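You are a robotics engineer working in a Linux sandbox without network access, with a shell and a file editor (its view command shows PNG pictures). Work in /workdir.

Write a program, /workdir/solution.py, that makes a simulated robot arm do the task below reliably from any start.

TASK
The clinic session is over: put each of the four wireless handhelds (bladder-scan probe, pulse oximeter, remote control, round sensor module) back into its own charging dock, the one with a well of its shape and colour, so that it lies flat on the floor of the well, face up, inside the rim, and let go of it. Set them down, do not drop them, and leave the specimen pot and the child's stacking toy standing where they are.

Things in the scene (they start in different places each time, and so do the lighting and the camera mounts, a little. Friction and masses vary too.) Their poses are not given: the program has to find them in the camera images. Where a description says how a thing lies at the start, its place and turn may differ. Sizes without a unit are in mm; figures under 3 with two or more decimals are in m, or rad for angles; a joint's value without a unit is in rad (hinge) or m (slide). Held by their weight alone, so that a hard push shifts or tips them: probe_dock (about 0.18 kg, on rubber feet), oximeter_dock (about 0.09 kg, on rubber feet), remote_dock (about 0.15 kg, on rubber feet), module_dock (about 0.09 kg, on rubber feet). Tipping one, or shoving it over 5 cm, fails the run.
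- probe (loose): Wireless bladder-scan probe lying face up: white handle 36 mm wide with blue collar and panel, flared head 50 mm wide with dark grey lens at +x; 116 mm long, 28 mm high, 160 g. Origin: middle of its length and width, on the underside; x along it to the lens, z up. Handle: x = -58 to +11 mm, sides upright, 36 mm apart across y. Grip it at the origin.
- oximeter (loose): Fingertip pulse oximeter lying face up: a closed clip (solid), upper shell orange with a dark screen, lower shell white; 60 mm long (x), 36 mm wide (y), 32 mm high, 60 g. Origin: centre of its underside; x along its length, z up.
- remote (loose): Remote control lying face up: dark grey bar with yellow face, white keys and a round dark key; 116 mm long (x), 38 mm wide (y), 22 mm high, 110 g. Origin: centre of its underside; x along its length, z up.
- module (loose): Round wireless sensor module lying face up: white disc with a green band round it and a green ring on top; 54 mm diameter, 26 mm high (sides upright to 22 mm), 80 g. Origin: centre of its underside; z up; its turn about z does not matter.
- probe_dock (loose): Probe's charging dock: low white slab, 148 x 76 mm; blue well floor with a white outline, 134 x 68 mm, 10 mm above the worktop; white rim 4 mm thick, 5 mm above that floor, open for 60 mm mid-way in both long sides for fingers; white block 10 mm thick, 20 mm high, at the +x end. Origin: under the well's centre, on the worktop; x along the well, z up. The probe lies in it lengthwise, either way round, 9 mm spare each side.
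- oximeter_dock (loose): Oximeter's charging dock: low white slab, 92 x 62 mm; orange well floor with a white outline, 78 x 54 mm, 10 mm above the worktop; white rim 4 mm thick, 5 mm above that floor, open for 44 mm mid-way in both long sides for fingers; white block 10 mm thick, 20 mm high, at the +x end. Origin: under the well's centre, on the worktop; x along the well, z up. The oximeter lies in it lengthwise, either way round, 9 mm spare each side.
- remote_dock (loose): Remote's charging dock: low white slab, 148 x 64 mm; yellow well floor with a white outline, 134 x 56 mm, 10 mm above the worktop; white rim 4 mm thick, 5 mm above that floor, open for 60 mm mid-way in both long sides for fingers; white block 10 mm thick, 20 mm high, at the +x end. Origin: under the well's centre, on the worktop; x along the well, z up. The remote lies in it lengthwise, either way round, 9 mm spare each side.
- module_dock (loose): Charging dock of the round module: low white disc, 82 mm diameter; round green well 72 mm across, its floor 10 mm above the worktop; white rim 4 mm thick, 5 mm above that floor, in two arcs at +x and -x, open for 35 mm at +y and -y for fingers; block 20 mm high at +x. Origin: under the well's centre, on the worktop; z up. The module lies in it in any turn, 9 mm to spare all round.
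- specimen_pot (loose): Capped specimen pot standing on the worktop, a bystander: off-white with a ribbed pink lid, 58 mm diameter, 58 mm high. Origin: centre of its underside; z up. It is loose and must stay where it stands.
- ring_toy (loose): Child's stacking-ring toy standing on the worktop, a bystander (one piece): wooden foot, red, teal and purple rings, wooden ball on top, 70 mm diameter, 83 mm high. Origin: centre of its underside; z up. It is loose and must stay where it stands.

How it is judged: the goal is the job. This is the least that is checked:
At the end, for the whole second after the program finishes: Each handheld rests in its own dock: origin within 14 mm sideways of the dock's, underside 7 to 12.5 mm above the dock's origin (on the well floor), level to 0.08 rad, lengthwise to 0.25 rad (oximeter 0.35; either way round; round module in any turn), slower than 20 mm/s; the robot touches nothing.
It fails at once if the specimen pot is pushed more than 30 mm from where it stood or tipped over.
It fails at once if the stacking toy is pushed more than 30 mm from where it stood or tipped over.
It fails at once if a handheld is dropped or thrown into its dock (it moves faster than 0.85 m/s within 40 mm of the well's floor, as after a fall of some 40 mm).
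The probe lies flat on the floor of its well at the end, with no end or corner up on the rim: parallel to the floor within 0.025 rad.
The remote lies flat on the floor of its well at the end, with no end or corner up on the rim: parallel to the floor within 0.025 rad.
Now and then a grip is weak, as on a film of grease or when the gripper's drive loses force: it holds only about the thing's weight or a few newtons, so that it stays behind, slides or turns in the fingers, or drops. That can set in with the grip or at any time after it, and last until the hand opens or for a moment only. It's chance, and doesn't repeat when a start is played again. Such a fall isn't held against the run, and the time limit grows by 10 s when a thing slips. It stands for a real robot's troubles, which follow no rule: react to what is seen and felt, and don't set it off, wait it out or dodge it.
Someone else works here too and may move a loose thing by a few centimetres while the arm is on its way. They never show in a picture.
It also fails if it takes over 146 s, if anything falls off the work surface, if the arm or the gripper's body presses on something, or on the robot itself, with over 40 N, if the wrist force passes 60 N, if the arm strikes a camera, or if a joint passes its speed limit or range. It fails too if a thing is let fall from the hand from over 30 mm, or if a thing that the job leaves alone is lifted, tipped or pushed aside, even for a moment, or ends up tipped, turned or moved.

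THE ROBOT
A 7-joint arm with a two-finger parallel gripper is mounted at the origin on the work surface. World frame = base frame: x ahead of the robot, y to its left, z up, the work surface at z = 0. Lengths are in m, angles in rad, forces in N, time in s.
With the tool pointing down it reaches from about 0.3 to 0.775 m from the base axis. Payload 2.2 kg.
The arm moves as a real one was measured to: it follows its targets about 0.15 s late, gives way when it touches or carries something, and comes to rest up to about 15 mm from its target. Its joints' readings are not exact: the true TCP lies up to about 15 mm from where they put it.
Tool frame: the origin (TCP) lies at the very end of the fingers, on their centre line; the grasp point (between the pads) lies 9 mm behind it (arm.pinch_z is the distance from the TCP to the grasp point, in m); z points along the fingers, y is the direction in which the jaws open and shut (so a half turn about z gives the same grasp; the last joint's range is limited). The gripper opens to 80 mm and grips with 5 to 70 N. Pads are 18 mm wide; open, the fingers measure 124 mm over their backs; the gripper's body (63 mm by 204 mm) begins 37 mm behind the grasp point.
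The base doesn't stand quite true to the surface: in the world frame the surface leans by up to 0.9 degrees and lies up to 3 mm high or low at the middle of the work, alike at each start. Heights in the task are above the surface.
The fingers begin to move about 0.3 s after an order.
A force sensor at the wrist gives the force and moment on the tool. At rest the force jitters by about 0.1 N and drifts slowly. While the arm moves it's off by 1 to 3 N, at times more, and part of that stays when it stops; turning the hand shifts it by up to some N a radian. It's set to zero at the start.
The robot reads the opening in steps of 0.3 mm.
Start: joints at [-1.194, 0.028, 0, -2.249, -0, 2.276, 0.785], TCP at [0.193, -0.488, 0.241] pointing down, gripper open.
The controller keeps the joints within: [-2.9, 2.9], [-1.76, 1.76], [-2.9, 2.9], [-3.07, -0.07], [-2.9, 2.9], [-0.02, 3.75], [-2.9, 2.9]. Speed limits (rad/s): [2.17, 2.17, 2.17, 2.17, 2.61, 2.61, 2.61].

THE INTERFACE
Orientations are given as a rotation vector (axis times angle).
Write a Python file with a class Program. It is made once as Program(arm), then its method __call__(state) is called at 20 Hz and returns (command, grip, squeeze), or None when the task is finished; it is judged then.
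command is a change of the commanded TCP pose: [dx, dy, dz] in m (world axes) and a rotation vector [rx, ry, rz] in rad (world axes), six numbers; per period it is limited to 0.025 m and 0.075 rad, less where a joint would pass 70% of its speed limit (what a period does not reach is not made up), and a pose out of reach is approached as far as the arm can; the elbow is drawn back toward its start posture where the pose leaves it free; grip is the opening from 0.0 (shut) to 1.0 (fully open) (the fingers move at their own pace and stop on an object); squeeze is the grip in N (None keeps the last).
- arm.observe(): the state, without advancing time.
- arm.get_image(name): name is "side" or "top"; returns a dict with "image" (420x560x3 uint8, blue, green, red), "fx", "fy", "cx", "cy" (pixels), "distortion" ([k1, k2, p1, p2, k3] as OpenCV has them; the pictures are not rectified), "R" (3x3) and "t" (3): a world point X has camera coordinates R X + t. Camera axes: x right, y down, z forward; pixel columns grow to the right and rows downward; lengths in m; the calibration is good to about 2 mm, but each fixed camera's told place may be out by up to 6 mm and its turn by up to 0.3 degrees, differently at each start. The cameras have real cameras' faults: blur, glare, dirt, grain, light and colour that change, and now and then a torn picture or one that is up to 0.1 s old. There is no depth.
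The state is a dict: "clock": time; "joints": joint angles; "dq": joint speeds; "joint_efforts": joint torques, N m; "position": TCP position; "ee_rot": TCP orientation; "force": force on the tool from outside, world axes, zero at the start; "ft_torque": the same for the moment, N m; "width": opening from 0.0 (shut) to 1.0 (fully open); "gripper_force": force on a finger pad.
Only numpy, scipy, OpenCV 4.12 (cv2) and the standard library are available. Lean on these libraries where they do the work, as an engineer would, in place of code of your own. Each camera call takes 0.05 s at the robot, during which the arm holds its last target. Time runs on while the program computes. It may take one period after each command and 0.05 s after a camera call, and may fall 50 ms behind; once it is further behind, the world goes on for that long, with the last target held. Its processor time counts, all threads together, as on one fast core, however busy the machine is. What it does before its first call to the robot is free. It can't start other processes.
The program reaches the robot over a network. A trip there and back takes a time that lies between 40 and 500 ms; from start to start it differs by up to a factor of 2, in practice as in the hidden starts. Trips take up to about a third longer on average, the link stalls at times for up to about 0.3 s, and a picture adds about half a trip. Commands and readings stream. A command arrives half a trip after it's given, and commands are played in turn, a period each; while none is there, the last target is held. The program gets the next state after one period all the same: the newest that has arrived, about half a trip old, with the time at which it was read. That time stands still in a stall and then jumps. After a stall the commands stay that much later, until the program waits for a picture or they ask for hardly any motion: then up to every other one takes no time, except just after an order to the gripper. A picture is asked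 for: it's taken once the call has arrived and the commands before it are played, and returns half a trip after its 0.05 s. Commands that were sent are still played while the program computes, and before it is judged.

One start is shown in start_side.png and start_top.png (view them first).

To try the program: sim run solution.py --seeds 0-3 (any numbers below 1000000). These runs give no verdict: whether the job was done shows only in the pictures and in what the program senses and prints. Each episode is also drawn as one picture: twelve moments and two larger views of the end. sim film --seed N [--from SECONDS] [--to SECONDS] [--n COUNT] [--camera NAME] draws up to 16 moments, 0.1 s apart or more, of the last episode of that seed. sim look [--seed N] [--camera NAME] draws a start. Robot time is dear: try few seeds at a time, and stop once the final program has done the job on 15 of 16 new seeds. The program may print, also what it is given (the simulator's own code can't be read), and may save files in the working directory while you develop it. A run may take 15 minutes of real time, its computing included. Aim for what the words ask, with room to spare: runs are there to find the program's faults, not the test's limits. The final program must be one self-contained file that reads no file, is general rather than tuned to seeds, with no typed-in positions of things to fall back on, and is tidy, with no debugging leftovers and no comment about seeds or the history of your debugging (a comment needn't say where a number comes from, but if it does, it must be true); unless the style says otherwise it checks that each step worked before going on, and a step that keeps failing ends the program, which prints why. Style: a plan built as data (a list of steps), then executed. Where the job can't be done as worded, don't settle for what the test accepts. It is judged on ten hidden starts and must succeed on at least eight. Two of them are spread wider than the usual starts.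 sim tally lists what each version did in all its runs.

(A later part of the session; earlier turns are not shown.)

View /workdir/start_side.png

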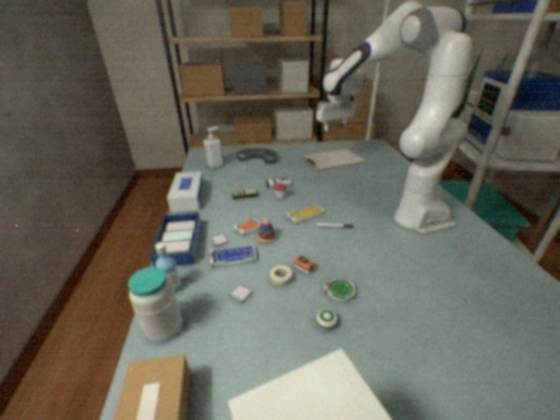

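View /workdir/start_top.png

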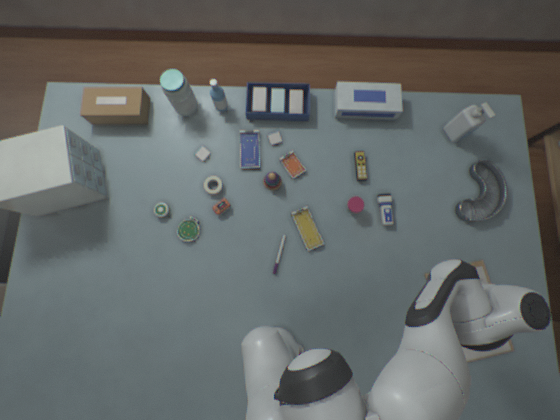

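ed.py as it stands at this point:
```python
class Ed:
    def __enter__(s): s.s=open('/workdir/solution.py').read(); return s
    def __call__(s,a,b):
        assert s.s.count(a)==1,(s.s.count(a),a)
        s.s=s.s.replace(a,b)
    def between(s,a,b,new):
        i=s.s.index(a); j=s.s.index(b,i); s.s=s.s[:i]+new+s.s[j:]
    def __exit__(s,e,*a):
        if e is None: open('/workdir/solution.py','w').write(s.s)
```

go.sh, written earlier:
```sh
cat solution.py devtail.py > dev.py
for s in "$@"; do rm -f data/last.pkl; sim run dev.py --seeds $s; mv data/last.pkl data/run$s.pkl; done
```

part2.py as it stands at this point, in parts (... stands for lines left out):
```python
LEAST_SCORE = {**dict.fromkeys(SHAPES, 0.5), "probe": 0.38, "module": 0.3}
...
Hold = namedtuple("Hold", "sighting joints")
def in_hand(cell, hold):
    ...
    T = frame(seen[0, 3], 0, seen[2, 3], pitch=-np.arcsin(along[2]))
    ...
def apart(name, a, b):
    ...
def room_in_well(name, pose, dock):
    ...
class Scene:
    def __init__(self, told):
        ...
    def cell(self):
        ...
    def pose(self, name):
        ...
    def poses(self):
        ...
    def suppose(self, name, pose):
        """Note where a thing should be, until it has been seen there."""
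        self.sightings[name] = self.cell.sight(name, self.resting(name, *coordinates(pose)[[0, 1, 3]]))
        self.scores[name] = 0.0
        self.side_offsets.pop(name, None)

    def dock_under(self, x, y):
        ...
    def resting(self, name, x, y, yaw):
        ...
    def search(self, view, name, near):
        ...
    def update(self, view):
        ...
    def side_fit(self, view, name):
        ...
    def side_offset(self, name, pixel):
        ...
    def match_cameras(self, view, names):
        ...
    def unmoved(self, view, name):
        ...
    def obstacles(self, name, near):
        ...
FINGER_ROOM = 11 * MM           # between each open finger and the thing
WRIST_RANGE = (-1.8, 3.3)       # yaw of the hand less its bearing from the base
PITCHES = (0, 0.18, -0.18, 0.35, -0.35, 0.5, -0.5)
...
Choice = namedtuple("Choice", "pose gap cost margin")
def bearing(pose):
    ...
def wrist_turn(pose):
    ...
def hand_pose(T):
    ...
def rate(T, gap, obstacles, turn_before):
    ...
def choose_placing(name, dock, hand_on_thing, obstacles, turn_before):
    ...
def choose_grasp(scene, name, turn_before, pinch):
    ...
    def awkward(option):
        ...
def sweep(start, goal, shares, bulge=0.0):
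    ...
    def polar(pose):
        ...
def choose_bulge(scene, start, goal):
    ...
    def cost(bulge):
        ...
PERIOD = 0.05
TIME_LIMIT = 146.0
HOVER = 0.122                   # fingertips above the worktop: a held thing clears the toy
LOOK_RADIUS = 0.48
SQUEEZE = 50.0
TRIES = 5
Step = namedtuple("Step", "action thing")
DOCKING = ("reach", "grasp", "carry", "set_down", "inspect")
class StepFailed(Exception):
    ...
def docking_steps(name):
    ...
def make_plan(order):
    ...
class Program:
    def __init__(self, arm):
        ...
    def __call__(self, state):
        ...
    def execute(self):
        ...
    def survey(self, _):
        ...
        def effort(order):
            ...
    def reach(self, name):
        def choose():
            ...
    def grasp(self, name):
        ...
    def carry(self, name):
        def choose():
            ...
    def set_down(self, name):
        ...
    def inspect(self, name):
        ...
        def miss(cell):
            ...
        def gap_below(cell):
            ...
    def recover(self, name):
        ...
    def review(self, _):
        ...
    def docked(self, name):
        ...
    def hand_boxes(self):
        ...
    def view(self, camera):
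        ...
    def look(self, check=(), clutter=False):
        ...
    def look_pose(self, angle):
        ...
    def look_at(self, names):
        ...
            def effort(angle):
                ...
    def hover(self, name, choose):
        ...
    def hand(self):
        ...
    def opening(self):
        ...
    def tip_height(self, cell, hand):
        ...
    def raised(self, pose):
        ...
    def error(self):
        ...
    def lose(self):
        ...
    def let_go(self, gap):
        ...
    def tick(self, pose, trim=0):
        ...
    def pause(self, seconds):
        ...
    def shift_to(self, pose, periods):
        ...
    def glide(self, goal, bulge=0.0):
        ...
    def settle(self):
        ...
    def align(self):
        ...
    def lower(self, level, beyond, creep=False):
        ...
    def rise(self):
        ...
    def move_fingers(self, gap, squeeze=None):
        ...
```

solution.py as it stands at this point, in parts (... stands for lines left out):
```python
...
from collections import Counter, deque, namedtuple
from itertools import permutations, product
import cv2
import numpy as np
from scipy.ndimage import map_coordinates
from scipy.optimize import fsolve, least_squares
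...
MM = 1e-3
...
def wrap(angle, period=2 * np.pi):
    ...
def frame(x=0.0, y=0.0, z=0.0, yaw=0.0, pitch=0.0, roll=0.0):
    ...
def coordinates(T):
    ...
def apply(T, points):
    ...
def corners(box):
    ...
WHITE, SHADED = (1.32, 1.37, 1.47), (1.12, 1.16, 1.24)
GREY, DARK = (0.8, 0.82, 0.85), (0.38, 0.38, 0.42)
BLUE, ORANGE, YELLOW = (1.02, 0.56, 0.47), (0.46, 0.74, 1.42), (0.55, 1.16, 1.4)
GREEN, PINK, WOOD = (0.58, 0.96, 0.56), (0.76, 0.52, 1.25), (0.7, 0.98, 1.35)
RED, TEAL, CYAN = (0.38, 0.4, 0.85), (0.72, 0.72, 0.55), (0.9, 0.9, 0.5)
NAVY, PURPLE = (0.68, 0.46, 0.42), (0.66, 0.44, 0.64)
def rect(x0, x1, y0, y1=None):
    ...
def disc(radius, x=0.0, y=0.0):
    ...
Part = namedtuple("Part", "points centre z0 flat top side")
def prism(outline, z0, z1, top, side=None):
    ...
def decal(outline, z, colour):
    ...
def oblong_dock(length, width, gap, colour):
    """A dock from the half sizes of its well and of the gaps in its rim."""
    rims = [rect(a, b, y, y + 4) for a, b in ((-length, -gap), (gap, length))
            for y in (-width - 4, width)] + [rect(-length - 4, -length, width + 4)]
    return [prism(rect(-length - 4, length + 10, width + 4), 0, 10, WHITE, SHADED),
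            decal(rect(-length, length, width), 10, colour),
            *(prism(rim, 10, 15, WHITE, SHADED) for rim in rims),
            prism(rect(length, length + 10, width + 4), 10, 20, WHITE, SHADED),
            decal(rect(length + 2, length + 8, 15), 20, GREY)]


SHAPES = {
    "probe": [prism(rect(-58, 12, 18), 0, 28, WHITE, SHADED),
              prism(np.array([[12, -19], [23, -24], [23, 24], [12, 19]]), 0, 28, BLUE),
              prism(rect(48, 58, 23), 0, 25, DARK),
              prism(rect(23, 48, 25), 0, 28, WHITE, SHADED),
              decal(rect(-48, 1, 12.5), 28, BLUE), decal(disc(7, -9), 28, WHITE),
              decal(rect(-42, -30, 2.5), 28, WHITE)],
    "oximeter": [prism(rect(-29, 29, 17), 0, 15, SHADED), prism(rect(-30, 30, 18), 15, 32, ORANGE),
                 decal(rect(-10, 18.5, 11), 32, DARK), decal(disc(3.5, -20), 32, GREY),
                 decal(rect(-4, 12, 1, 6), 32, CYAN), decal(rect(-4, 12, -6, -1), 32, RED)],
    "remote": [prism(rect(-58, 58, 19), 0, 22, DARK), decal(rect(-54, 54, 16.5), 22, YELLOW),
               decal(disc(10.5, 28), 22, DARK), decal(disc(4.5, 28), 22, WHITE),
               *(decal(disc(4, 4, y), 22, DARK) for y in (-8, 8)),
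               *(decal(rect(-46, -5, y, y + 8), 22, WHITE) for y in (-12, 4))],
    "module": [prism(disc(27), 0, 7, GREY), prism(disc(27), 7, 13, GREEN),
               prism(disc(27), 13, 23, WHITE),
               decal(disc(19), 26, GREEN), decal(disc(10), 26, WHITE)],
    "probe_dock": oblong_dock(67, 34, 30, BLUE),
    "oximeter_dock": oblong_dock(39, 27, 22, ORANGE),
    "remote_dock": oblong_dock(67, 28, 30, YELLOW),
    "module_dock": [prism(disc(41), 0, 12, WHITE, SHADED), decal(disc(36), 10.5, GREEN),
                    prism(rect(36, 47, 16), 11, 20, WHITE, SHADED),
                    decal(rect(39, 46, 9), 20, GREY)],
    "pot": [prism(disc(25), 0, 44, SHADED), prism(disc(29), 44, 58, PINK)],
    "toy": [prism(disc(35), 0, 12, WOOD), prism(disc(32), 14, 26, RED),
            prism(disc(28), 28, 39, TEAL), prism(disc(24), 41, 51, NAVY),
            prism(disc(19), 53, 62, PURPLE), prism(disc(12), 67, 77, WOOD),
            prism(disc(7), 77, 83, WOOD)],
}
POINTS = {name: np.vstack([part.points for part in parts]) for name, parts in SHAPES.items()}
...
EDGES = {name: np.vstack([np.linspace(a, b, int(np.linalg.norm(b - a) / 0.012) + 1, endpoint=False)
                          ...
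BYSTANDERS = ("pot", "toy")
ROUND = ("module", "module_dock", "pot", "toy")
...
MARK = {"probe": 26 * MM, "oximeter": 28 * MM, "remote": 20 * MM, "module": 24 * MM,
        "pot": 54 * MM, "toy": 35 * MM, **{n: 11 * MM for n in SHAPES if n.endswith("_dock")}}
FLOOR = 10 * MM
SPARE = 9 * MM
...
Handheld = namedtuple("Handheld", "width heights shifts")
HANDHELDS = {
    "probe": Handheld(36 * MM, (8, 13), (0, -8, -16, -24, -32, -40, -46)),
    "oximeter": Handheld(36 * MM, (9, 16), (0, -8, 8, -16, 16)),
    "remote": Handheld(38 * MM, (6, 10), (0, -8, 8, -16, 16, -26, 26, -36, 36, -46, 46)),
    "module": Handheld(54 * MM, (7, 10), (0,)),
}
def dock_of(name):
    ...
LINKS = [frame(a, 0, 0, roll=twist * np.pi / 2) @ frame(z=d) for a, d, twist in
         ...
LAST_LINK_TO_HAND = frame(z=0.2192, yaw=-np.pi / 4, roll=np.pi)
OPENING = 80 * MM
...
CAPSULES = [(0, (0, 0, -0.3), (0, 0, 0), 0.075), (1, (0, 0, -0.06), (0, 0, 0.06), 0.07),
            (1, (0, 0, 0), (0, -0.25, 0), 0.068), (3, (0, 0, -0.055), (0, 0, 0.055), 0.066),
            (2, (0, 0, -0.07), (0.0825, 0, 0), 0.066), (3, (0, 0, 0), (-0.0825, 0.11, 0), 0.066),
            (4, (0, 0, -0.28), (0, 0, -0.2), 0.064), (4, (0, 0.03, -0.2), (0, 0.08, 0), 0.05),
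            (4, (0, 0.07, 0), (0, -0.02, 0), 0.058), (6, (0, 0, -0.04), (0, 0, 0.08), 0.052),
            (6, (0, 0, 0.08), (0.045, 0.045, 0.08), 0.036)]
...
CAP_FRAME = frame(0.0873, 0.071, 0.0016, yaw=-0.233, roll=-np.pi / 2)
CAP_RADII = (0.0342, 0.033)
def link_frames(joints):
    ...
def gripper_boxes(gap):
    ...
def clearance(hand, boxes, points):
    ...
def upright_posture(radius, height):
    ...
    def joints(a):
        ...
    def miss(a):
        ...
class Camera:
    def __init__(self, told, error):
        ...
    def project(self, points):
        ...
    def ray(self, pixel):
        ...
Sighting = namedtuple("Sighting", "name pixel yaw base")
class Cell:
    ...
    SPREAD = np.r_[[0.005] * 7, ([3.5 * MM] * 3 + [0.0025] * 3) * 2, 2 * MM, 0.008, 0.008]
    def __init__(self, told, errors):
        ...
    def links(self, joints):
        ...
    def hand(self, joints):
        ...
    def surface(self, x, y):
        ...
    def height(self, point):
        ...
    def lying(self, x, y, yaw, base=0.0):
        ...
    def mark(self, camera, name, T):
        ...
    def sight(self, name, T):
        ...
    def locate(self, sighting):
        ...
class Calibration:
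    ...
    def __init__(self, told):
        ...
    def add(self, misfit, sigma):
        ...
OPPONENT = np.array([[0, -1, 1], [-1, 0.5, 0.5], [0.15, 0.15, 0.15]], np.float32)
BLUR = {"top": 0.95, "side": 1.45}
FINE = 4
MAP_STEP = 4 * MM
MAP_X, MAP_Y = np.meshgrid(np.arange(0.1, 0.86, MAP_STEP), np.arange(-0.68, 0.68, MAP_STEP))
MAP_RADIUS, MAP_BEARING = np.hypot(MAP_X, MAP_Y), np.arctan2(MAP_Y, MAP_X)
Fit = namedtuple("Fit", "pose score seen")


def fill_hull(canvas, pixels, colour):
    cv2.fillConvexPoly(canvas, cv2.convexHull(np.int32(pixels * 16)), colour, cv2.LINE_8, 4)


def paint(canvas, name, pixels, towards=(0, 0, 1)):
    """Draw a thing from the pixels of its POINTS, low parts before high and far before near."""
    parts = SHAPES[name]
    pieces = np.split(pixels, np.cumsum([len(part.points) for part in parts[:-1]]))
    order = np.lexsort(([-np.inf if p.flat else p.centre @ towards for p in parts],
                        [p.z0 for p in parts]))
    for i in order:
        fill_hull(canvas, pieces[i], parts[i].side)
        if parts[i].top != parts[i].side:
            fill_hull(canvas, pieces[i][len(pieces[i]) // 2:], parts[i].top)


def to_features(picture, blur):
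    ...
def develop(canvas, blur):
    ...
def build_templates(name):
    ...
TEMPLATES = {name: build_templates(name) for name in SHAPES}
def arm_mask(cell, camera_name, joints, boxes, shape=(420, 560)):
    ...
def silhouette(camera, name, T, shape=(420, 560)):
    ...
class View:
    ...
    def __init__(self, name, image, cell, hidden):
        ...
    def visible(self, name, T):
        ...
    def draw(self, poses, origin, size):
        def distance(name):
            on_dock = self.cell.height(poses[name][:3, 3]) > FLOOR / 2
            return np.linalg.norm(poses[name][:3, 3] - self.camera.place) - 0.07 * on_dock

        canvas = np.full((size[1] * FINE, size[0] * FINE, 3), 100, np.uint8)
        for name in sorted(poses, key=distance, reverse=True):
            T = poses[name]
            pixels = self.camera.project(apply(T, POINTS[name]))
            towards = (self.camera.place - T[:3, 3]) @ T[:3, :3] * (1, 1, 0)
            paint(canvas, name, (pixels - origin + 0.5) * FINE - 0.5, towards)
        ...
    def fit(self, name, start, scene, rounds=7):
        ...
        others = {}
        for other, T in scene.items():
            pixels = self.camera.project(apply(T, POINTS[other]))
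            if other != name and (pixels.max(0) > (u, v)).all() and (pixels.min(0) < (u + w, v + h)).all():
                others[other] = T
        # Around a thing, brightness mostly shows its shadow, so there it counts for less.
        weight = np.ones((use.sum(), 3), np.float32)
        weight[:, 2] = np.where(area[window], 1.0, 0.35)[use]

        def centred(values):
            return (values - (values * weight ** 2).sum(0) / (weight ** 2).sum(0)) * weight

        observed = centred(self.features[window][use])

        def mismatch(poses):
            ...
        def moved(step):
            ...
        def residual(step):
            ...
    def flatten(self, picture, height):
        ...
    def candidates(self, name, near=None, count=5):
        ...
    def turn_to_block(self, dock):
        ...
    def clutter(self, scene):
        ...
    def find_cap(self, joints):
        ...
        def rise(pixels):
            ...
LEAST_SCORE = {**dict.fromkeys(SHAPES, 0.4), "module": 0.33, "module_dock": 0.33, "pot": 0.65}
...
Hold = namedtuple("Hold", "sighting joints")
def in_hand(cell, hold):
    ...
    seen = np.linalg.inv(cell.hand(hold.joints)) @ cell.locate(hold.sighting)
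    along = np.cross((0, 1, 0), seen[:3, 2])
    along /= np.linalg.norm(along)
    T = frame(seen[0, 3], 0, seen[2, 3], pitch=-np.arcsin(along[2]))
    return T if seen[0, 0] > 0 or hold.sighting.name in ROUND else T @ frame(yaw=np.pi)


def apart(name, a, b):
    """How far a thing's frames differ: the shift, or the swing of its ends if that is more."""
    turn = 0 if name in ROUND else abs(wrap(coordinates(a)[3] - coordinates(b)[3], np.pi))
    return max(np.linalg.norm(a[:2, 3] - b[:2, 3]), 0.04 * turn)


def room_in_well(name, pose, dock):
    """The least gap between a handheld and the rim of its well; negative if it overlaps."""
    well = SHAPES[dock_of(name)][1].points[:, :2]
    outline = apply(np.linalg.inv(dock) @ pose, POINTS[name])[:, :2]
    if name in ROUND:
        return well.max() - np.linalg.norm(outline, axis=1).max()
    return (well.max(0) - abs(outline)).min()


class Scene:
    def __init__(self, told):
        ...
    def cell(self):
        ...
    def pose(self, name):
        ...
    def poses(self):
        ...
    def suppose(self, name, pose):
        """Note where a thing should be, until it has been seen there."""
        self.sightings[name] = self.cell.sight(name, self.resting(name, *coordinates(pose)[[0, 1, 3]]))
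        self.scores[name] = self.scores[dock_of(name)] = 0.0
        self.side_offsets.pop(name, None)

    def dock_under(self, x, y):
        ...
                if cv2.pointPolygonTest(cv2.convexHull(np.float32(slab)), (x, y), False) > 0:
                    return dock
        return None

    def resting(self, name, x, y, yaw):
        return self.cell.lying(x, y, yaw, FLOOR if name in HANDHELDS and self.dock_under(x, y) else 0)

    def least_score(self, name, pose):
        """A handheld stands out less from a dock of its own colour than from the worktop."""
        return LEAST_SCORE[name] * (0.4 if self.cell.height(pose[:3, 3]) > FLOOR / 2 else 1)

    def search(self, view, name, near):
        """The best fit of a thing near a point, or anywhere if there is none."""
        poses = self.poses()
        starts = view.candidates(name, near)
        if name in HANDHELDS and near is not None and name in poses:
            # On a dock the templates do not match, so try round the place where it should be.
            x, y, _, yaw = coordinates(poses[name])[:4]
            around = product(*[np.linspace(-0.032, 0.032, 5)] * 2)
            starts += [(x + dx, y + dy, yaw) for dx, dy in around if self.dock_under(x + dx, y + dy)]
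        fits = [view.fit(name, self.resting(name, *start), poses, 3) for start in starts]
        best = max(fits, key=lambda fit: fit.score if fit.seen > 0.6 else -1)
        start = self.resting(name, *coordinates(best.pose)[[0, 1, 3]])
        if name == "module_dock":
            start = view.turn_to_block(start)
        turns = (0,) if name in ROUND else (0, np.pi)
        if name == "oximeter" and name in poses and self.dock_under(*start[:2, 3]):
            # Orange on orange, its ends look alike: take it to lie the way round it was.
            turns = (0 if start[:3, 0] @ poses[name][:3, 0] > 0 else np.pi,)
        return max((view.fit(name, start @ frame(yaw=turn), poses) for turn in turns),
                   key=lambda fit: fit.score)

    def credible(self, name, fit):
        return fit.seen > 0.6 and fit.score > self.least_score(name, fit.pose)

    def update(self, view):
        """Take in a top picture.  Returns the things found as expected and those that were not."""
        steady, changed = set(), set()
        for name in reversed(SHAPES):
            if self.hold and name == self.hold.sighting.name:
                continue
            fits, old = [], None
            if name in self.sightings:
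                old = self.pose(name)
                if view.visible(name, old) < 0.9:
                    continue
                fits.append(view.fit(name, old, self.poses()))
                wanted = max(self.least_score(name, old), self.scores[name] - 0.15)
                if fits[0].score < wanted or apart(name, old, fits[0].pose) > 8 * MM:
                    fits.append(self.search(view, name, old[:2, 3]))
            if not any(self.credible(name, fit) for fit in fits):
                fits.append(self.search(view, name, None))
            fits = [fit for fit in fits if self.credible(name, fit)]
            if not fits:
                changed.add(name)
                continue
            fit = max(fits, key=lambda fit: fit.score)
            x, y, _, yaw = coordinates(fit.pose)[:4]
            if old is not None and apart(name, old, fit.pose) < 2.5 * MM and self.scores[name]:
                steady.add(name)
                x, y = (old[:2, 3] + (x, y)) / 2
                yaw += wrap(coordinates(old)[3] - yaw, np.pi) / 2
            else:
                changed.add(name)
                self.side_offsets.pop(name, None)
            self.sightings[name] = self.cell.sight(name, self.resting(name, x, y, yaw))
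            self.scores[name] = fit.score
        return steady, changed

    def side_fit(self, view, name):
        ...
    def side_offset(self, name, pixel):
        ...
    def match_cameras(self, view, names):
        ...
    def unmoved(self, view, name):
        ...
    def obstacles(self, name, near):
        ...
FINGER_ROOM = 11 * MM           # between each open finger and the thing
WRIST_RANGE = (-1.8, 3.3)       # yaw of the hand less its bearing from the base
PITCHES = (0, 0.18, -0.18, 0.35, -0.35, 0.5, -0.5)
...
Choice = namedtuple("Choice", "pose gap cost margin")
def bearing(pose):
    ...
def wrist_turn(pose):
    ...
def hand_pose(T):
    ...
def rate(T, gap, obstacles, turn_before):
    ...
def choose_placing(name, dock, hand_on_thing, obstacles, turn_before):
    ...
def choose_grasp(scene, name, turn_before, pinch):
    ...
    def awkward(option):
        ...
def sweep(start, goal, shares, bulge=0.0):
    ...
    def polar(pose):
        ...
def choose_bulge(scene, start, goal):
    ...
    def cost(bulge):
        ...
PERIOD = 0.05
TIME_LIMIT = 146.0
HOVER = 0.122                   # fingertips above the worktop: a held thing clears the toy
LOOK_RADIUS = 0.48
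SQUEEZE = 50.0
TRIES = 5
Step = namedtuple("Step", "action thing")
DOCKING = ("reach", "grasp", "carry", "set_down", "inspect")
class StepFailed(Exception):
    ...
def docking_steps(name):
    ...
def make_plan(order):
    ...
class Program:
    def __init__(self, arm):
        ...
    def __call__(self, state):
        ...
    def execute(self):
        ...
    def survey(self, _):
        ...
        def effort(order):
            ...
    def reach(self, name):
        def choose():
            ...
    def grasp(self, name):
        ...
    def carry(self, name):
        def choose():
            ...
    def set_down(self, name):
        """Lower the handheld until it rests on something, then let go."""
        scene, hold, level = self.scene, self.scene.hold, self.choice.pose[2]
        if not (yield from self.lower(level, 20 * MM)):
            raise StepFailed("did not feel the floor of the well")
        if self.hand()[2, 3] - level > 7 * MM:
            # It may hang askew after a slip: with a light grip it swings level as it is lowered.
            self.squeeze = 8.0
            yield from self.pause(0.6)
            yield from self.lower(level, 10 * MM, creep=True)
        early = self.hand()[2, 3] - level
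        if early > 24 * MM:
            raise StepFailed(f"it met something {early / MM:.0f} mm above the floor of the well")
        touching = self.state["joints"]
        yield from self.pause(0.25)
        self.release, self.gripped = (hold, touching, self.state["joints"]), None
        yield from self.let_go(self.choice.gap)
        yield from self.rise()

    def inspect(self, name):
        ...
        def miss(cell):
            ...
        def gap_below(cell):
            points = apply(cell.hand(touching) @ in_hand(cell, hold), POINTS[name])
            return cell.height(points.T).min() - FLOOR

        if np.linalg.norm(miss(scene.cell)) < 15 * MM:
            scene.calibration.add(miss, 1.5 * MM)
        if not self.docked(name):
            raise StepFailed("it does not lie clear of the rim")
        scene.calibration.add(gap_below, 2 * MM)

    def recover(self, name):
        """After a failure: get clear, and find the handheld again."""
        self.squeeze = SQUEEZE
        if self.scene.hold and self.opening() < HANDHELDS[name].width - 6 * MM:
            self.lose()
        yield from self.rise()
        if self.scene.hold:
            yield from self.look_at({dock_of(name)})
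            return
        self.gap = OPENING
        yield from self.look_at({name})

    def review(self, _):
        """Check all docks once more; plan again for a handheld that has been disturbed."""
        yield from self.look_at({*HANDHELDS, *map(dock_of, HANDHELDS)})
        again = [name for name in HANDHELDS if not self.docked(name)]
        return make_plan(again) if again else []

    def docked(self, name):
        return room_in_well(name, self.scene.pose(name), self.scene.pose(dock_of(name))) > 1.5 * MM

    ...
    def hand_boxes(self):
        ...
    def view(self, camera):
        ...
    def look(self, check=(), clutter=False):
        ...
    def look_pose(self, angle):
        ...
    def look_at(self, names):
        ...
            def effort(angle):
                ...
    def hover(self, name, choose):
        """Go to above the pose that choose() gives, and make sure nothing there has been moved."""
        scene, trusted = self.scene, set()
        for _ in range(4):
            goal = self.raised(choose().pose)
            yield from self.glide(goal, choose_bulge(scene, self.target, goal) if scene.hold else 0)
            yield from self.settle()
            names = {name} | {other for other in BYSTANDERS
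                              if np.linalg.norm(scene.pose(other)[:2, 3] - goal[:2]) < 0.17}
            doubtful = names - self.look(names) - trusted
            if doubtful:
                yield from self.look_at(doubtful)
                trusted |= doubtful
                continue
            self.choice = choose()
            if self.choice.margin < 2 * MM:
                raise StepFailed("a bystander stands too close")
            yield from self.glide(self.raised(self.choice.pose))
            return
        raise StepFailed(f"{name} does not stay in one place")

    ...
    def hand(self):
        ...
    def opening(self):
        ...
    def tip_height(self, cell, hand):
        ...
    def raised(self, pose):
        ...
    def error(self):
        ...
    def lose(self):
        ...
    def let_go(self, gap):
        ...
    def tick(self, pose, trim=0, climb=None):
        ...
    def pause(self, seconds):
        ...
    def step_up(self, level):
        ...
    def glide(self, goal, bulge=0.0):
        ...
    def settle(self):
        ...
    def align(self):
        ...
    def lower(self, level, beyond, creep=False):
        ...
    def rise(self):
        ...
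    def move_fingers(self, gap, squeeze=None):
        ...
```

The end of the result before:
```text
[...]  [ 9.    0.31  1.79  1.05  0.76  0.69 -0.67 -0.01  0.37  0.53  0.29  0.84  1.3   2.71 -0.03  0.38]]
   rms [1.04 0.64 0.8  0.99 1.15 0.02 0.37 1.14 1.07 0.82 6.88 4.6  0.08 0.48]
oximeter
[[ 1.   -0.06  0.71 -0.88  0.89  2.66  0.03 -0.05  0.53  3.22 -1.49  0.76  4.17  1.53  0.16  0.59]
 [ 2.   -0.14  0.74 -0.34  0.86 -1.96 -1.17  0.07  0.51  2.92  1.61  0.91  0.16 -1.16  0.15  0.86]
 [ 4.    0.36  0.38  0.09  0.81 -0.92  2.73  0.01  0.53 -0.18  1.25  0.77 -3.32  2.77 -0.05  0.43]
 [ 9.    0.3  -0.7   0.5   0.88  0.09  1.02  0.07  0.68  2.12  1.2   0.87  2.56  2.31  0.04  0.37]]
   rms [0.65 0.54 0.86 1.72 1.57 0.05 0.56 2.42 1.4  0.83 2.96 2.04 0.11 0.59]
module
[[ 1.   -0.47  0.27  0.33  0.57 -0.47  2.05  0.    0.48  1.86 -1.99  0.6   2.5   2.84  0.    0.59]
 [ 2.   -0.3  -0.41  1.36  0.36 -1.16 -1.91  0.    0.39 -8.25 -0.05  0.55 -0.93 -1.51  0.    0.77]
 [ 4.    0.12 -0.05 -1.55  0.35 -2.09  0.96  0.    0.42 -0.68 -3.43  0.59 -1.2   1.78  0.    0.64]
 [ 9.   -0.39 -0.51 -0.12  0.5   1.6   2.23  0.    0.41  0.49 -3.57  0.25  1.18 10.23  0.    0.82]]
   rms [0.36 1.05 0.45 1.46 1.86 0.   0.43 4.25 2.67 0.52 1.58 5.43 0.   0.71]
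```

```bash
cd /workdir; python3 - <<'E'
s=open('solution.py').read()
def va(s):
    return s.replace('prism(rect(-58, 12, 18), 0, 28, WHITE, SHADED)','prism(rect(-58, 12, 17), 4, 28, WHITE, (.95,.92,.95))').replace('[12, 19]]), 0, 28','[12, 19]]), 4, 28').replace('23), 0, 25, DARK','23), 4, 25, DARK').replace('prism(rect(23, 48, 25), 0, 28, WHITE, SHADED)','prism(rect(23, 48, 24), 4, 28, WHITE, (.95,.92,.95))')
def vb(s,w):
    return s.replace('''        def centred(values):''',f'''        if self.name == "top" and name in HANDHELDS:
            upper = POINTS[name][POINTS[name][:, 2] > 0.02]
            face = np.zeros(shape, np.uint8)
            fill_hull(face, self.camera.project(apply(start, upper)), 1)
            weight[(area & (face == 0))[window][use]] = {w}

        def centred(values):''')
def vc(s): return s.replace('1.0, 0.35)[use]','1.0, 0.15)[use]')
open('va.py','w').write(va(s)); open('vb.py','w').write(vb(s,.2)); open('vc.py','w').write(vb(va(s),.3)); open('vd.py','w').write(vc(vb(va(s),.15)))
E
for v in va vb vc vd; do (python3 bench.py $v 1 2 4 9 > $v.txt &) ; done; sleep 45; for v in va vb vc vd; do echo $v; sed -n 2,8p $v.txt; grep rms $v.txt | tail -3; done
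```

```text
va
[[ 1.    0.13  0.05 -0.06  0.72 -1.35 -0.01  0.01  0.74 -3.14  0.35  0.59 -0.67  3.29  0.01  0.78]
 [ 2.    0.43 -0.36  0.01  0.69 -1.07  0.97 -0.02  0.71 -0.27 -0.37  0.7  -1.85  4.12  0.03  0.74]
 [ 2.    0.43 -0.53  1.82  0.66  0.09  5.74 -0.01  0.66 -0.59  1.91  0.7  -0.43  7.1   0.06  0.73]
 [ 2.    0.43 -0.33  3.29  0.61  0.91  5.57 -0.02  0.61 -0.41  3.11  0.71  0.21  6.74  0.05  0.71]
 [ 4.   -0.34  0.14  0.01  0.63  0.14  0.17  0.06  0.66 -4.44 -8.07  0.16  4.89 10.59  0.05  0.52]
 [ 9.    0.17 -0.03  0.17  0.57 -0.48 -0.75 -0.02  0.59 -1.53  1.82  0.63  2.97  1.67 -0.03  0.79]]
   rms [0.3  1.54 0.65 0.82 3.3  0.03 0.67 2.33 3.7  0.61 2.48 6.31 0.04 0.72]
   rms [1.04 0.64 0.8  0.99 1.15 0.02 0.37 1.14 1.07 0.82 6.98 4.68 0.08 0.47]
   rms [0.65 0.54 0.86 1.72 1.57 0.05 0.56 2.42 1.4  0.83 2.96 2.04 0.11 0.59]
   rms [0.36 1.05 0.45 1.46 1.86 0.   0.43 4.25 2.67 0.52 1.58 5.43 0.   0.71]
vb
[[ 1.    0.13  0.15  0.24  0.72 -1.22  0.02  0.01  0.74 -2.13 -0.06  0.7  -0.34 -2.95  0.03  0.84]
 [ 2.    0.43 -0.41  0.57  0.66 -0.95  1.8  -0.03  0.68 -0.22  0.13  0.8  -1.82 -1.62  0.03  0.84]
 [ 2.    0.43 -0.39  2.45  0.62  0.34  6.06 -0.04  0.62 -0.22  2.21  0.8  -0.06  1.85  0.05  0.81]
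 [ 2.    0.43 -0.42  4.08  0.58  0.89  5.29 -0.02  0.56 -0.32  3.43  0.81  0.43  1.44  0.06  0.8 ]
 [ 4.   -0.34  0.37 -0.51  0.67  0.33 -1.43  0.04  0.69 -4.87 -8.79  0.23  3.7   1.36  0.06  0.58]
 [ 9.    0.17  0.1   0.12  0.57 -0.65 -1.01 -0.01  0.6  -0.33 -0.01  0.77  1.09 -3.82 -0.01  0.86]]
   rms [0.33 1.97 0.64 0.8  3.44 0.03 0.65 2.18 3.96 0.72 1.76 2.36 0.04 0.79]
   rms [1.05 0.66 0.8  0.96 1.18 0.02 0.35 1.14 1.07 0.82 6.88 4.6  0.08 0.48]
   rms [0.65 0.53 0.86 1.72 1.66 0.07 0.6  2.42 1.4  0.83 2.96 2.04 0.11 0.59]
   rms [0.4  1.16 0.46 1.58 1.96 0.   0.42 4.25 2.67 0.52 1.58 5.43 0.   0.71]
vc
[[ 1.    0.13  0.06 -0.07  0.72 -1.3  -0.03  0.01  0.75 -3.14  0.35  0.59 -0.67  3.29  0.01  0.78]
 [ 2.    0.43 -0.34  0.03  0.69 -1.07  0.86 -0.02  0.71 -0.27 -0.37  0.7  -1.85  4.12  0.03  0.74]
 [ 2.    0.43 -0.48  1.78  0.67  0.15  5.61 -0.02  0.68 -0.59  1.91  0.7  -0.43  7.1   0.06  0.73]
 [ 2.    0.43 -0.42  3.33  0.61  0.97  5.25 -0.01  0.6  -0.41  3.11  0.71  0.21  6.74  0.05  0.71]
 [ 4.   -0.34  0.13 -0.    0.63  0.22  0.    0.07  0.68 -4.44 -8.07  0.16  4.89 10.59  0.05  0.52]
 [ 9.    0.17 -0.07  0.16  0.56 -0.65 -0.9  -0.02  0.59 -1.53  1.82  0.63  2.97  1.67 -0.03  0.79]]
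   rms [0.3  1.54 0.65 0.84 3.18 0.03 0.67 2.33 3.7  0.61 2.48 6.31 0.04 0.72]
   rms [1.05 0.66 0.8  0.98 1.17 0.02 0.35 1.14 1.07 0.82 6.98 4.68 0.08 0.47]
   rms [0.71 0.55 0.86 1.69 1.71 0.05 0.6  2.42 1.4  0.83 2.96 2.04 0.11 0.59]
   rms [0.38 1.15 0.46 1.57 1.95 0.   0.42 4.25 2.67 0.52 1.58 5.43 0.   0.71]
vd
[[ 1.    0.13  0.04 -0.08  0.72 -1.28 -0.03  0.01  0.76 -3.29  0.57  0.59 -0.48  3.42  0.03  0.79]
 [ 2.    0.43 -0.32  0.07  0.7  -1.    0.85 -0.02  0.72 -0.22 -0.34  0.7  -1.8   4.03  0.03  0.74]
 [ 2.    0.43 -0.44  1.85  0.67  0.18  5.58 -0.02  0.68 -0.53  1.86  0.71 -0.4   6.93  0.06  0.75]
 [ 2.    0.43 -0.34  3.36  0.62  0.99  5.05 -0.01  0.6  -0.43  3.2   0.71  0.29  6.64  0.06  0.72]
 [ 4.   -0.34  0.11 -0.03  0.63  0.24 -0.07  0.07  0.68 -5.88 -7.54  0.16  4.62 11.03  0.06  0.53]
 [ 9.    0.17 -0.09  0.09  0.57 -0.64 -0.93 -0.01  0.59 -1.6   1.8   0.63  2.99  1.7  -0.03  0.79]]
   rms [0.27 1.57 0.65 0.83 3.12 0.03 0.68 2.84 3.52 0.62 2.38 6.38 0.05 0.73]
   rms [1.05 0.68 0.81 0.96 1.22 0.02 0.37 1.12 1.03 0.82 7.01 4.66 0.08 0.47]
   rms [0.74 0.54 0.87 1.73 1.7  0.04 0.62 2.36 1.24 0.83 3.02 1.95 0.1  0.59]
   rms [0.4  1.25 0.46 1.57 1.96 0.   0.42 4.36 3.07 0.53 1.4  5.41 0.   0.72]
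```

```bash
cd /workdir; python3 - <<'E'
from ed import Ed
with Ed() as r:
    r('prism(rect(-58, 12, 18), 0, 28','prism(rect(-58, 12, 18), 3, 28'); r('[12, 19]]), 0, 28','[12, 19]]), 3, 28'); r('23), 0, 25, DARK','23), 3, 25, DARK'); r('prism(rect(23, 48, 25), 0, 28','prism(rect(23, 48, 25), 3, 28')
    r('def paint(canvas, name, pixels, towards=(0, 0, 1)):','def paint(canvas, name, pixels, towards=(0, 0, 0), wall_light=1.0):')
    r('''        fill_hull(canvas, pieces[i], parts[i].side)
        if parts[i].top != parts[i].side:
            fill_hull(canvas, pieces[i][len(pieces[i]) // 2:], parts[i].top)''','''        if not parts[i].flat:
            fill_hull(canvas, pieces[i], [wall_light * c for c in parts[i].side])
        fill_hull(canvas, pieces[i][len(pieces[i]) // 2:], parts[i].top)''')
    r('* FINE - 0.5, towards)','* FINE - 0.5, towards, WALL_LIGHT[self.name])')
    r('FINE = 4\n','WALL_LIGHT = {"top": 0.8, "side": 1.0}\nFINE = 4\n')
    r('''        def centred(values):''','''        if self.name == "top" and name in HANDHELDS:
            # Walls may be lit or shaded, so it is the face that places a handheld.
            face = np.zeros(shape, np.uint8)
            fill_hull(face, self.camera.project(apply(start, POINTS[name][POINTS[name][:, 2] > 0.02])), 1)
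            weight[(area & (face == 0))[window][use]] = 0.4

        def centred(values):''')
    r('''            points = apply(cell.hand(touching) @ in_hand(cell, hold), POINTS[name])
            return''','''            underside = POINTS[name] * (0.9, 0.9, 0)
            points = apply(cell.hand(touching) @ in_hand(cell, hold), underside)
            return''')
    r('''        self.scores[name] = self.scores[dock_of(name)] = 0.0
''','''        self.scores[name] = 0.0
        self.scores[dock_of(name)] = LEAST_SCORE[dock_of(name)] / 2
''')
    r.between('    def least_score(','    def search(','''    def stacked(self, name, pose):
        """Whether this is a handheld on a dock, or a dock with its handheld on it."""
        guest = self.sightings.get(name.removesuffix("_dock"))
        if name.endswith("_dock") and guest:
            return np.linalg.norm(self.cell.locate(guest)[:2, 3] - pose[:2, 3]) < 0.04
        return self.cell.height(pose[:3, 3]) > FLOOR / 2

    def least_score(self, name, pose):
        """Handheld and dock have one colour, and match their drawings less well when stacked."""
        return LEAST_SCORE[name] * (0.4 if self.stacked(name, pose) else 1)

''')
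    r.between('            x, y, _, yaw = coordinates(fit.pose)[:4]\n            if old','        return steady, changed','''            (steady if self.accept(name, old, fit) else changed).add(name)
''')
    r('''    def update(self, view''','''    def accept(self, name, old, fit):
        """Note a fit.  True if it agrees with an earlier one, with which it is then merged."""
        x, y, _, yaw = coordinates(fit.pose)[:4]
        stacked, agrees = self.stacked(name, fit.pose), False
        if old is not None:
            turn = wrap(coordinates(old)[3] - yaw, np.pi)
            if stacked and name == "oximeter" and abs(turn) < 0.2:
                yaw, turn = yaw + turn, 0   # only its nearly square screen shows its turn there
            shift = np.linalg.norm(old[:2, 3] - (x, y))
            agrees = self.scores[name] > 0 and max(shift, 0.04 * abs(turn)) < (3.5 if stacked else 2.5) * MM
        if agrees:
            keep = 0.9 if stacked and name not in HANDHELDS else 0.5
            x, y = keep * old[:2, 3] + (1 - keep) * np.array([x, y])
            yaw += keep * turn
        else:
            self.side_offsets.pop(name, None)
        self.sightings[name] = self.cell.sight(name, self.resting(name, x, y, yaw))
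        self.scores[name] = fit.score
        return agrees

    def update(self, view''')
    r.between('def apart(','def room_in_well','')
    r('apart(name, old, fits[0].pose) > 8 * MM','np.linalg.norm((fits[0].pose - old)[:2, 3]) > 8 * MM')
    r.between('    def recover(','    def review(','''    def recover(self, name):
        """After a failure: get clear, put back what is still held, and find the handheld again."""
        self.squeeze = SQUEEZE
        yield from self.rise()
        if self.scene.hold:
            origin = hand_pose(self.scene.cell.hand(self.scene.hold.joints))
            yield from self.glide(self.raised(origin))
            yield from self.settle()
            if not (yield from self.lower(origin[2], 20 * MM)):
                raise StepFailed("did not feel the worktop")
            yield from self.let_go(HANDHELDS[name].width + 2 * FINGER_ROOM)
            yield from self.rise()
        self.gap = OPENING
        yield from self.look_at({name})

''')
    r('''            goal = self.raised(choose().pose)
''','''            choice = choose()
            goal = self.raised(choice.pose)
''')
    r('''            names = {name} | {other for other in BYSTANDERS
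                              if np.linalg.norm(scene.pose(other)[:2, 3] - goal[:2]) < 0.17}
''','''            names = {name} | {other for other in BYSTANDERS if 45 * MM > clearance(
                frame(*choice.pose), gripper_boxes(choice.gap), apply(scene.pose(other), EDGES[other]))}
''')
    r('''self.release, self.gripped = (hold, touching, self.state["joints"]), None''','''self.release = (hold, touching, self.state["joints"])''')
E
python3 bench.py solution 1 2 4 9 | grep -E "rms|^[a-z]"; bash go.sh 3 5 6 11
```

```text
probe
   rms [0.37 1.82 0.67 0.76 3.37 0.03 0.66 2.37 4.03 0.71 2.11 2.95 0.04 0.79]
remote
   rms [1.02 0.67 0.8  0.93 1.19 0.02 0.35 1.14 1.07 0.82 6.88 4.6  0.08 0.48]
oximeter
   rms [0.67 0.47 0.86 1.77 1.54 0.05 0.6  2.42 1.4  0.83 2.96 2.04 0.11 0.59]
module
   rms [0.44 1.15 0.45 1.63 2.   0.   0.42 4.25 2.67 0.52 1.58 5.43 0.   0.71]
seed 3: ran (107.11 s, 4.02 s of it while the program computed)
  peaks (forces smoothed over 0.04 s; joint_speed as a share of its limit): {'wrist_N': 13.83, 'joint_speed': 0.47}; upsets: ['probe was moved 25 mm at 5.0 s']
  printed:
       8.0     side doubts probe 0.52 1.0 [4.1 2.4]
      10.2     changed [('probe', [-13.0, 21.0], 0.7, '')] cpu 0.18
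      13.1 grasp probe [ 0.53 -0.07] [-0. -0.  8.] -0.0 margin 200
      16.4     lower True dz 2.2 err [-1.  0.  6.  4. -0.]
      16.4     touch [2.] -> [0.1]
      22.6 set_down probe [ 0.45 -0.19 -0.01 -0.  ] margin 102
      25.9     lower True dz -0.0 err [-1.  0. -1.  3. -2.]
      30.1     changed [('probe', [3.0, -1.0], 0.69, '')] cpu 0.14
      30.6     miss [ 3.  -1.   1.3] -> [ 2.6 -1.1  1.3]
      30.6     docked probe room 4.5 [ 3.9 -0.1] 0.027 0.68 0.65
      30.6     gap_below [-0.2] -> [-0.2]
      35.4 grasp oximeter [0.66 0.12] [ 0. -0.  9.] -0.0 margin 70
      38.8     lower True dz 1.9 err [-1. -0. -1.  5.  1.]
      38.8     touch [1.8] -> [0.5]
      47.3 set_down oximeter [ 0.31 -0.29 -0.01  0.  ] margin 200
      50.4     lower True dz 0.8 err [-0. -0. -1.  6. 13.]
      54.9     changed [('oximeter', [3.0, -3.0], 0.6, '')] cpu 0.10
      55.4     miss [ 2.5 -2.5  0. ] -> [ 1.7 -1.4 -0. ]
      55.4     docked oximeter room 4.2 [ 4.7 -2.1] -0.01 0.57 0.87
      55.4     gap_below [-0.2] -> [-0.1]
      60.8 grasp module [0.41 0.11] [ 0. -0.  7.] -0.0 margin 114
      64.5     lower True dz -0.2 err [-1. -0.  5.  1. -6.]
      64.5     touch [-0.3] -> [-0.1]
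      71.5 set_down module [ 0.42  0.42 -0.   -0.  ] margin 126
      74.8     lower True dz 2.4 err [-0. -1. -6.  5. -5.]
      79.3     changed [('module', [-3.0, 0.0], 0.48, '')] cpu 0.13
      79.8     miss [-3.3 -0.3  0. ] -> [-1.5  0.3  0. ]
      79.8     docked module room 6.4 [-2.5 -0.6] 0.004 0.47 0.53
      79.8     gap_below [2.2] -> [1.9]
      82.2 grasp remote [0.42 0.27] [-16.   0.   6.] 0.0 margin 18
      86.0     lower True dz 0.8 err [ 2.  1. -4. -0. -2.]
      86.0     touch [0.7] -> [0.3]
      95.4 set_down remote [ 0.52 -0.4   0.    0.  ] margin 47
      98.6     lower True dz 1.7 err [ 0. -0.  3.  3.  2.]
     103.0     changed [('remote', [2.0, 1.0], 0.49, '')] cpu 0.12
     103.4     miss [1.6 1.1 1.3] -> [0.8 1.  1.2]
     103.4     docked remote room 6.8 [1.9 1.1] 0.019 0.51 0.86
     103.4     gap_below [1.7] -> [1.1]
     105.5     docked probe room 5.0 [3.5 0.3] 0.022 0.72 0.69
     105.5     docked oximeter room 4.1 [ 4.7 -2.2] -0.012 0.58 0.88
     105.5     docked remote room 6.8 [1.8 1.1] 0.019 0.49 0.86
     105.5     docked module room 6.6 [-2.4 -0.3] 0.004 0.47 0.53
    105.5 s: all four handhelds are in their docks.
    cal [0.5, 1.5, 0.8, 0.3, 0.2, -0.1, -0.3, 0.1, -0.2, 0.0, -0.3, 1.1, -0.4, 0.1, 0.0, -0.2, 0.2, 0.2, 0.1, -0.2, -0.0, 0.1]
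seed 3 drawn, picture: /workdir/pics/film_21_3.png
1 run
seed 5: ran (90.92 s, 3.67 s of it while the program computed)
  peaks (forces smoothed over 0.04 s; joint_speed as a share of its limit): {'wrist_N': 10.35, 'joint_speed': 0.56}
  printed:
       7.5 grasp oximeter [ 0.55 -0.01] [0. 0. 9.] -0.0 margin 53
      10.6     lower True dz 2.4 err [1. 0. 0. 1. 1.]
      10.6     touch [2.4] -> [-0.1]
      16.8 set_down oximeter [ 0.56 -0.35 -0.    0.  ] margin 200
      19.4     lower True dz 2.6 err [ 0. -0. -1.  3. -5.]
      23.4     changed [('oximeter', [1.0, 1.0], 0.67, '')] cpu 0.12
      23.8     miss [0.9 0.6 0. ] -> [0.3 0.4 0. ]
      23.8     docked oximeter room 7.5 [-0.2  1.3] 0.004 0.67 0.9
      23.8     gap_below [2.6] -> [1.9]
      25.9 grasp probe [ 0.49 -0.17] [0. 0. 8.] -0.0 margin 59
      29.1     lower True dz 0.2 err [-1.  0.  2.  2.  2.]
      29.1     touch [0.2] -> [0.1]
      37.9 set_down probe [ 0.52  0.37 -0.01 -0.  ] margin 89
      40.8     lower True dz 0.4 err [ 1.  0. -2.  3.  0.]
      44.7     changed [('probe', [-0.0, -3.0], 0.68, '')] cpu 0.15
      45.0     miss [ 0.1 -2.2 -0.7] -> [ 0.4 -1.  -0.7]
      45.0     docked probe room 6.7 [ 1.6 -1.7] -0.014 0.67 0.59
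      45.0     gap_below [0.7] -> [0.4]
      47.9 grasp remote [0.66 0.17] [-24.   0.  11.] 0.18 margin 15
      50.1     lower False dz 11.2 err [2. 0. 0. 1. 1.]
      59.4 set_down remote [0.43 0.2  0.18 0.  ] margin 47
      61.9     lower True dz 0.1 err [  0.   0.  -0. -13. -11.]
      66.0     changed [('remote', [1.0, 2.0], 0.5, '')] cpu 0.10
      66.3     miss [ 1.   2.1 -2. ] -> [ 0.5  1.  -1.8]
      66.3     docked remote room 6.6 [1.9 0.7] -0.025 0.49 0.86
      66.3     gap_below [-0.4] -> [-0.3]
      68.6 grasp module [0.31 0.38] [ 0. -0.  7.] -0.0 margin 200
      71.4     lower True dz -0.4 err [ 0.  0. -2.  1.  6.]
      71.4     touch [-0.4] -> [-0.1]
      80.0 set_down module [ 0.67 -0.21 -0.01 -0.  ] margin 54
      82.7     lower True dz 1.5 err [ 2. -1.  2.  4.  0.]
      87.0     changed [('module', [-1.0, 1.0], 0.42, '')] cpu 0.09
      87.3     miss [-0.4  1.   0. ] -> [-0.3  0.7  0. ]
      87.3     docked module room 7.9 [-0.9  0.7] -0.0 0.43 0.46
      87.3     gap_below [1.6] -> [1.2]
      89.4     docked probe room 6.3 [ 1.5 -1.9] -0.018 0.73 0.66
      89.4     docked oximeter room 7.6 [-0.2  1.2] -0.008 0.66 0.9
      89.4     docked remote room 6.7 [2.  0.8] -0.018 0.52 0.87
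      89.4     docked module room 7.8 [-1.   0.8] -0.0 0.46 0.5
    89.4 s: all four handhelds are in their docks.
    cal [0.2, 1.2, 0.6, -0.7, 0.6, -0.2, 0.3, -0.0, 0.2, 0.6, -0.3, -0.5, 0.8, 0.1, 0.4, 0.1, -0.7, -0.4, -0.7, -0.5, -0.3, 0.3]
seed 5 drawn, picture: /workdir/pics/film_22_5.png
1 run
seed 6: ran (105.7 s, 4.17 s of it while the program computed)
  peaks (forces smoothed over 0.04 s; joint_speed as a share of its limit): {'wrist_N': 10.38, 'joint_speed': 0.54}
  printed:
       8.7 grasp oximeter [ 0.46 -0.13] [0. 0. 9.] 0.0 margin 30
      12.0     lower True dz 1.5 err [-0.  1.  6. -1. -9.]
      12.0     touch [1.3] -> [0.1]
      18.5 set_down oximeter [ 0.4  -0.36 -0.01 -0.  ] margin 105
      21.7     lower True dz 0.3 err [-1.  0.  3.  8.  2.]
      26.5     changed [('oximeter', [2.0, 2.0], 0.53, '')] cpu 0.09
      27.0     miss [1.3 2.  0. ] -> [0.9 0.8 0. ]
      27.0     docked oximeter room 7.0 [1.9 1.8] -0.005 0.49 0.85
      27.0     gap_below [0.] -> [0.]
      30.1     side doubts probe 0.13 1.0 [-1.  0.]
      34.9     side doubts probe 0.17 1.0 [-1.3  0.3]
      35.0 grasp probe [ 0.59 -0.34] [ 0. -0.  8.] -0.0 margin 32
      38.4     lower True dz 0.4 err [-1.  0. -0.  2. -8.]
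      38.4     touch [0.3] -> [0.1]
      46.7 set_down probe [0.62 0.19 0.01 0.  ] margin 128
      49.8     lower True dz 2.8 err [-1. -0.  1. -1. -4.]
      54.8     changed [('probe', [2.0, -0.0], 0.68, '')] cpu 0.09
      55.2     miss [1.7 0.1 1.8] -> [ 0.7 -0.3  1.8]
      55.2     docked probe room 5.9 [-2.3 -0.3] 0.033 0.67 0.66
      55.2     gap_below [2.8] -> [2.]
      59.7 grasp module [ 0.58 -0.13] [0. 0. 7.] 0.0 margin 31
      63.0     lower True dz 0.6 err [-1. -0. -1.  4.  3.]
      63.0     touch [0.5] -> [0.3]
      70.3 set_down module [0.49 0.31 0.01 0.  ] margin 45
      73.3     lower True dz 2.6 err [-1. -1. -1.  3. -1.]
      77.8     changed [('module', [1.0, 0.0], 0.4, '')] cpu 0.08
      78.2     miss [0.5 0.3 0. ] -> [0.4 0.2 0. ]
      78.2     docked module room 7.4 [1.  1.3] -0.0 0.35 0.43
      78.2     gap_below [2.4] -> [2.]
      80.9 grasp remote [0.33 0.34] [-0. -0. 10.] 0.0 margin 153
      84.4     lower True dz 1.5 err [-1. -1. -0. -1.  3.]
      84.4     touch [1.5] -> [0.3]
      93.2 set_down remote [0.45 0.03 0.   0.07] margin 19
      96.4     lower True dz -0.2 err [ 2. -0. -6.  7.  2.]
     101.2     changed [('remote', [3.0, -0.0], 0.31, '')] cpu 0.07
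     101.8     miss [ 3.7 -0.   1. ] -> [2.2 0.1 0.9]
     101.8     docked remote room 5.9 [ 2.9 -1.5] 0.012 0.33 0.82
     101.8     gap_below [-0.7] -> [-0.6]
     104.1     docked probe room 6.1 [-2.2 -0.2] 0.032 0.69 0.67
     104.1     docked oximeter room 7.0 [1.8 1.7] -0.01 0.5 0.85
     104.1     docked remote room 5.6 [ 3.2 -1.9] 0.012 0.26 0.79
     104.1     docked module room 7.5 [0.5 1.4] -0.0 0.39 0.42
    104.1 s: all four handhelds are in their docks.
    cal [0.8, 1.3, 0.7, -0.2, -0.1, 0.3, -0.3, -0.0, 0.7, -0.2, 0.1, 0.5, -0.8, -0.0, 0.8, -0.3, -0.1, 0.4, 0.5, -0.1, -0.1, 0.1]
seed 6 drawn, picture: /workdir/pics/film_23_6.png
1 run
seed 11: ran (105.42 s, 5.59 s of it while the program computed)
  peaks (forces smoothed over 0.04 s; joint_speed as a share of its limit): {'wrist_N': 10.92, 'joint_speed': 0.71}
  printed:
       6.8 grasp remote [ 0.45 -0.38] [-0.  0.  6.] 0.0 margin 200
       9.8     lower True dz 3.2 err [ 2. -1.  4. -1.  1.]
       9.8     touch [3.1] -> [0.1]
      19.0 set_down remote [ 0.58  0.32 -0.    0.01] margin 113
      21.9     lower True dz -0.4 err [ 2.  1. -1.  2. -0.]
      26.3     changed [('remote', [4.0, 4.0], 0.54, '')] cpu 0.10
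      26.7     miss [3.4 2.7 0.2] -> [1.6 0.7 0.3]
      26.7     docked remote room 4.5 [4.4 1.3] 0.004 0.37 0.71
      26.7     gap_below [-1.1] -> [-0.5]
      31.9 grasp module [ 0.69 -0.11] [0. 0. 7.] 0.0 margin 42
      35.0     lower True dz 0.8 err [-1.  0.  2.  2.  2.]
      35.0     touch [0.8] -> [0.1]
      42.2 set_down module [ 0.35  0.38 -0.    0.  ] margin 200
      45.5     lower True dz -1.0 err [-1. -0.  3.  5. -1.]
      49.9     changed [('module', [2.0, -2.0], 0.59, '')] cpu 0.56
      50.6     miss [ 1.6 -2.1  0. ] -> [ 1.2 -0.8  0. ]
      50.6     docked module room 5.6 [ 3.4 -0.4] 0.001 0.55 0.49
      50.6     gap_below [-1.2] -> [-0.7]
      57.3 grasp probe [0.4  0.17] [-20.   0.  12.] -0.5 margin 17
      60.1     lower True dz -0.8 err [ -1.   1.  10.  15. -19.]
      60.1     touch [-1.4] -> [-0.4]
      69.6 set_down probe [ 0.67  0.06 -0.5   0.  ] margin 50
      72.3     lower True dz -0.1 err [-2. -0. -1.  4.  0.]
      76.5     changed [('probe', [1.0, -2.0], 0.73, '')] cpu 0.09
      76.9     miss [ 1.4 -1.6  1. ] -> [ 0.6 -1.4  1. ]
      76.9     docked probe room 4.7 [ 3.9 -1.7] 0.02 0.74 0.75
      76.9     gap_below [-0.1] -> [-0.1]
      80.6 grasp oximeter [ 0.44 -0.17] [-14.   0.  10.] 0.18 margin 45
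      84.0     lower True dz -0.8 err [-2.  0.  4. -0.  2.]
      84.0     touch [-0.9] -> [-0.6]
      91.5 set_down oximeter [ 0.5   0.01  0.19 -0.13] margin 16
      94.3     lower True dz -0.6 err [ -1.   1.   4.   6. -15.]
      99.8     changed [('oximeter', [-1.0, -4.0], 0.78, '')] cpu 0.06
     100.2     miss [-0.7 -3.4 -0. ] -> [-0.4 -3.1  0. ]
     100.2     docked oximeter room 3.8 [ 1.2 -4.4] 0.026 0.67 0.88
     100.2     gap_below [-0.4] -> [-0.4]
     103.9     docked probe room 4.3 [ 4.2 -1.6] 0.021 0.74 0.73
     103.9     docked oximeter room 3.8 [ 1.5 -4.4] 0.028 0.68 0.88
     103.9     docked remote room 4.3 [4.6 1.5] 0.007 0.52 0.69
     103.9     docked module room 5.4 [3.6 0.2] 0.001 0.62 0.5
    103.9 s: all four handhelds are in their docks.
    cal [0.8, 1.4, 0.7, -0.5, 0.3, 0.2, -0.0, 0.6, 0.9, -0.4, -1.0, -0.6, -0.2, -1.1, -0.2, 0.1, 0.0, -0.9, -0.5, -0.4, -0.0, 0.3]
seed 11 drawn, picture: /workdir/pics/film_24_11.png
1 run
```

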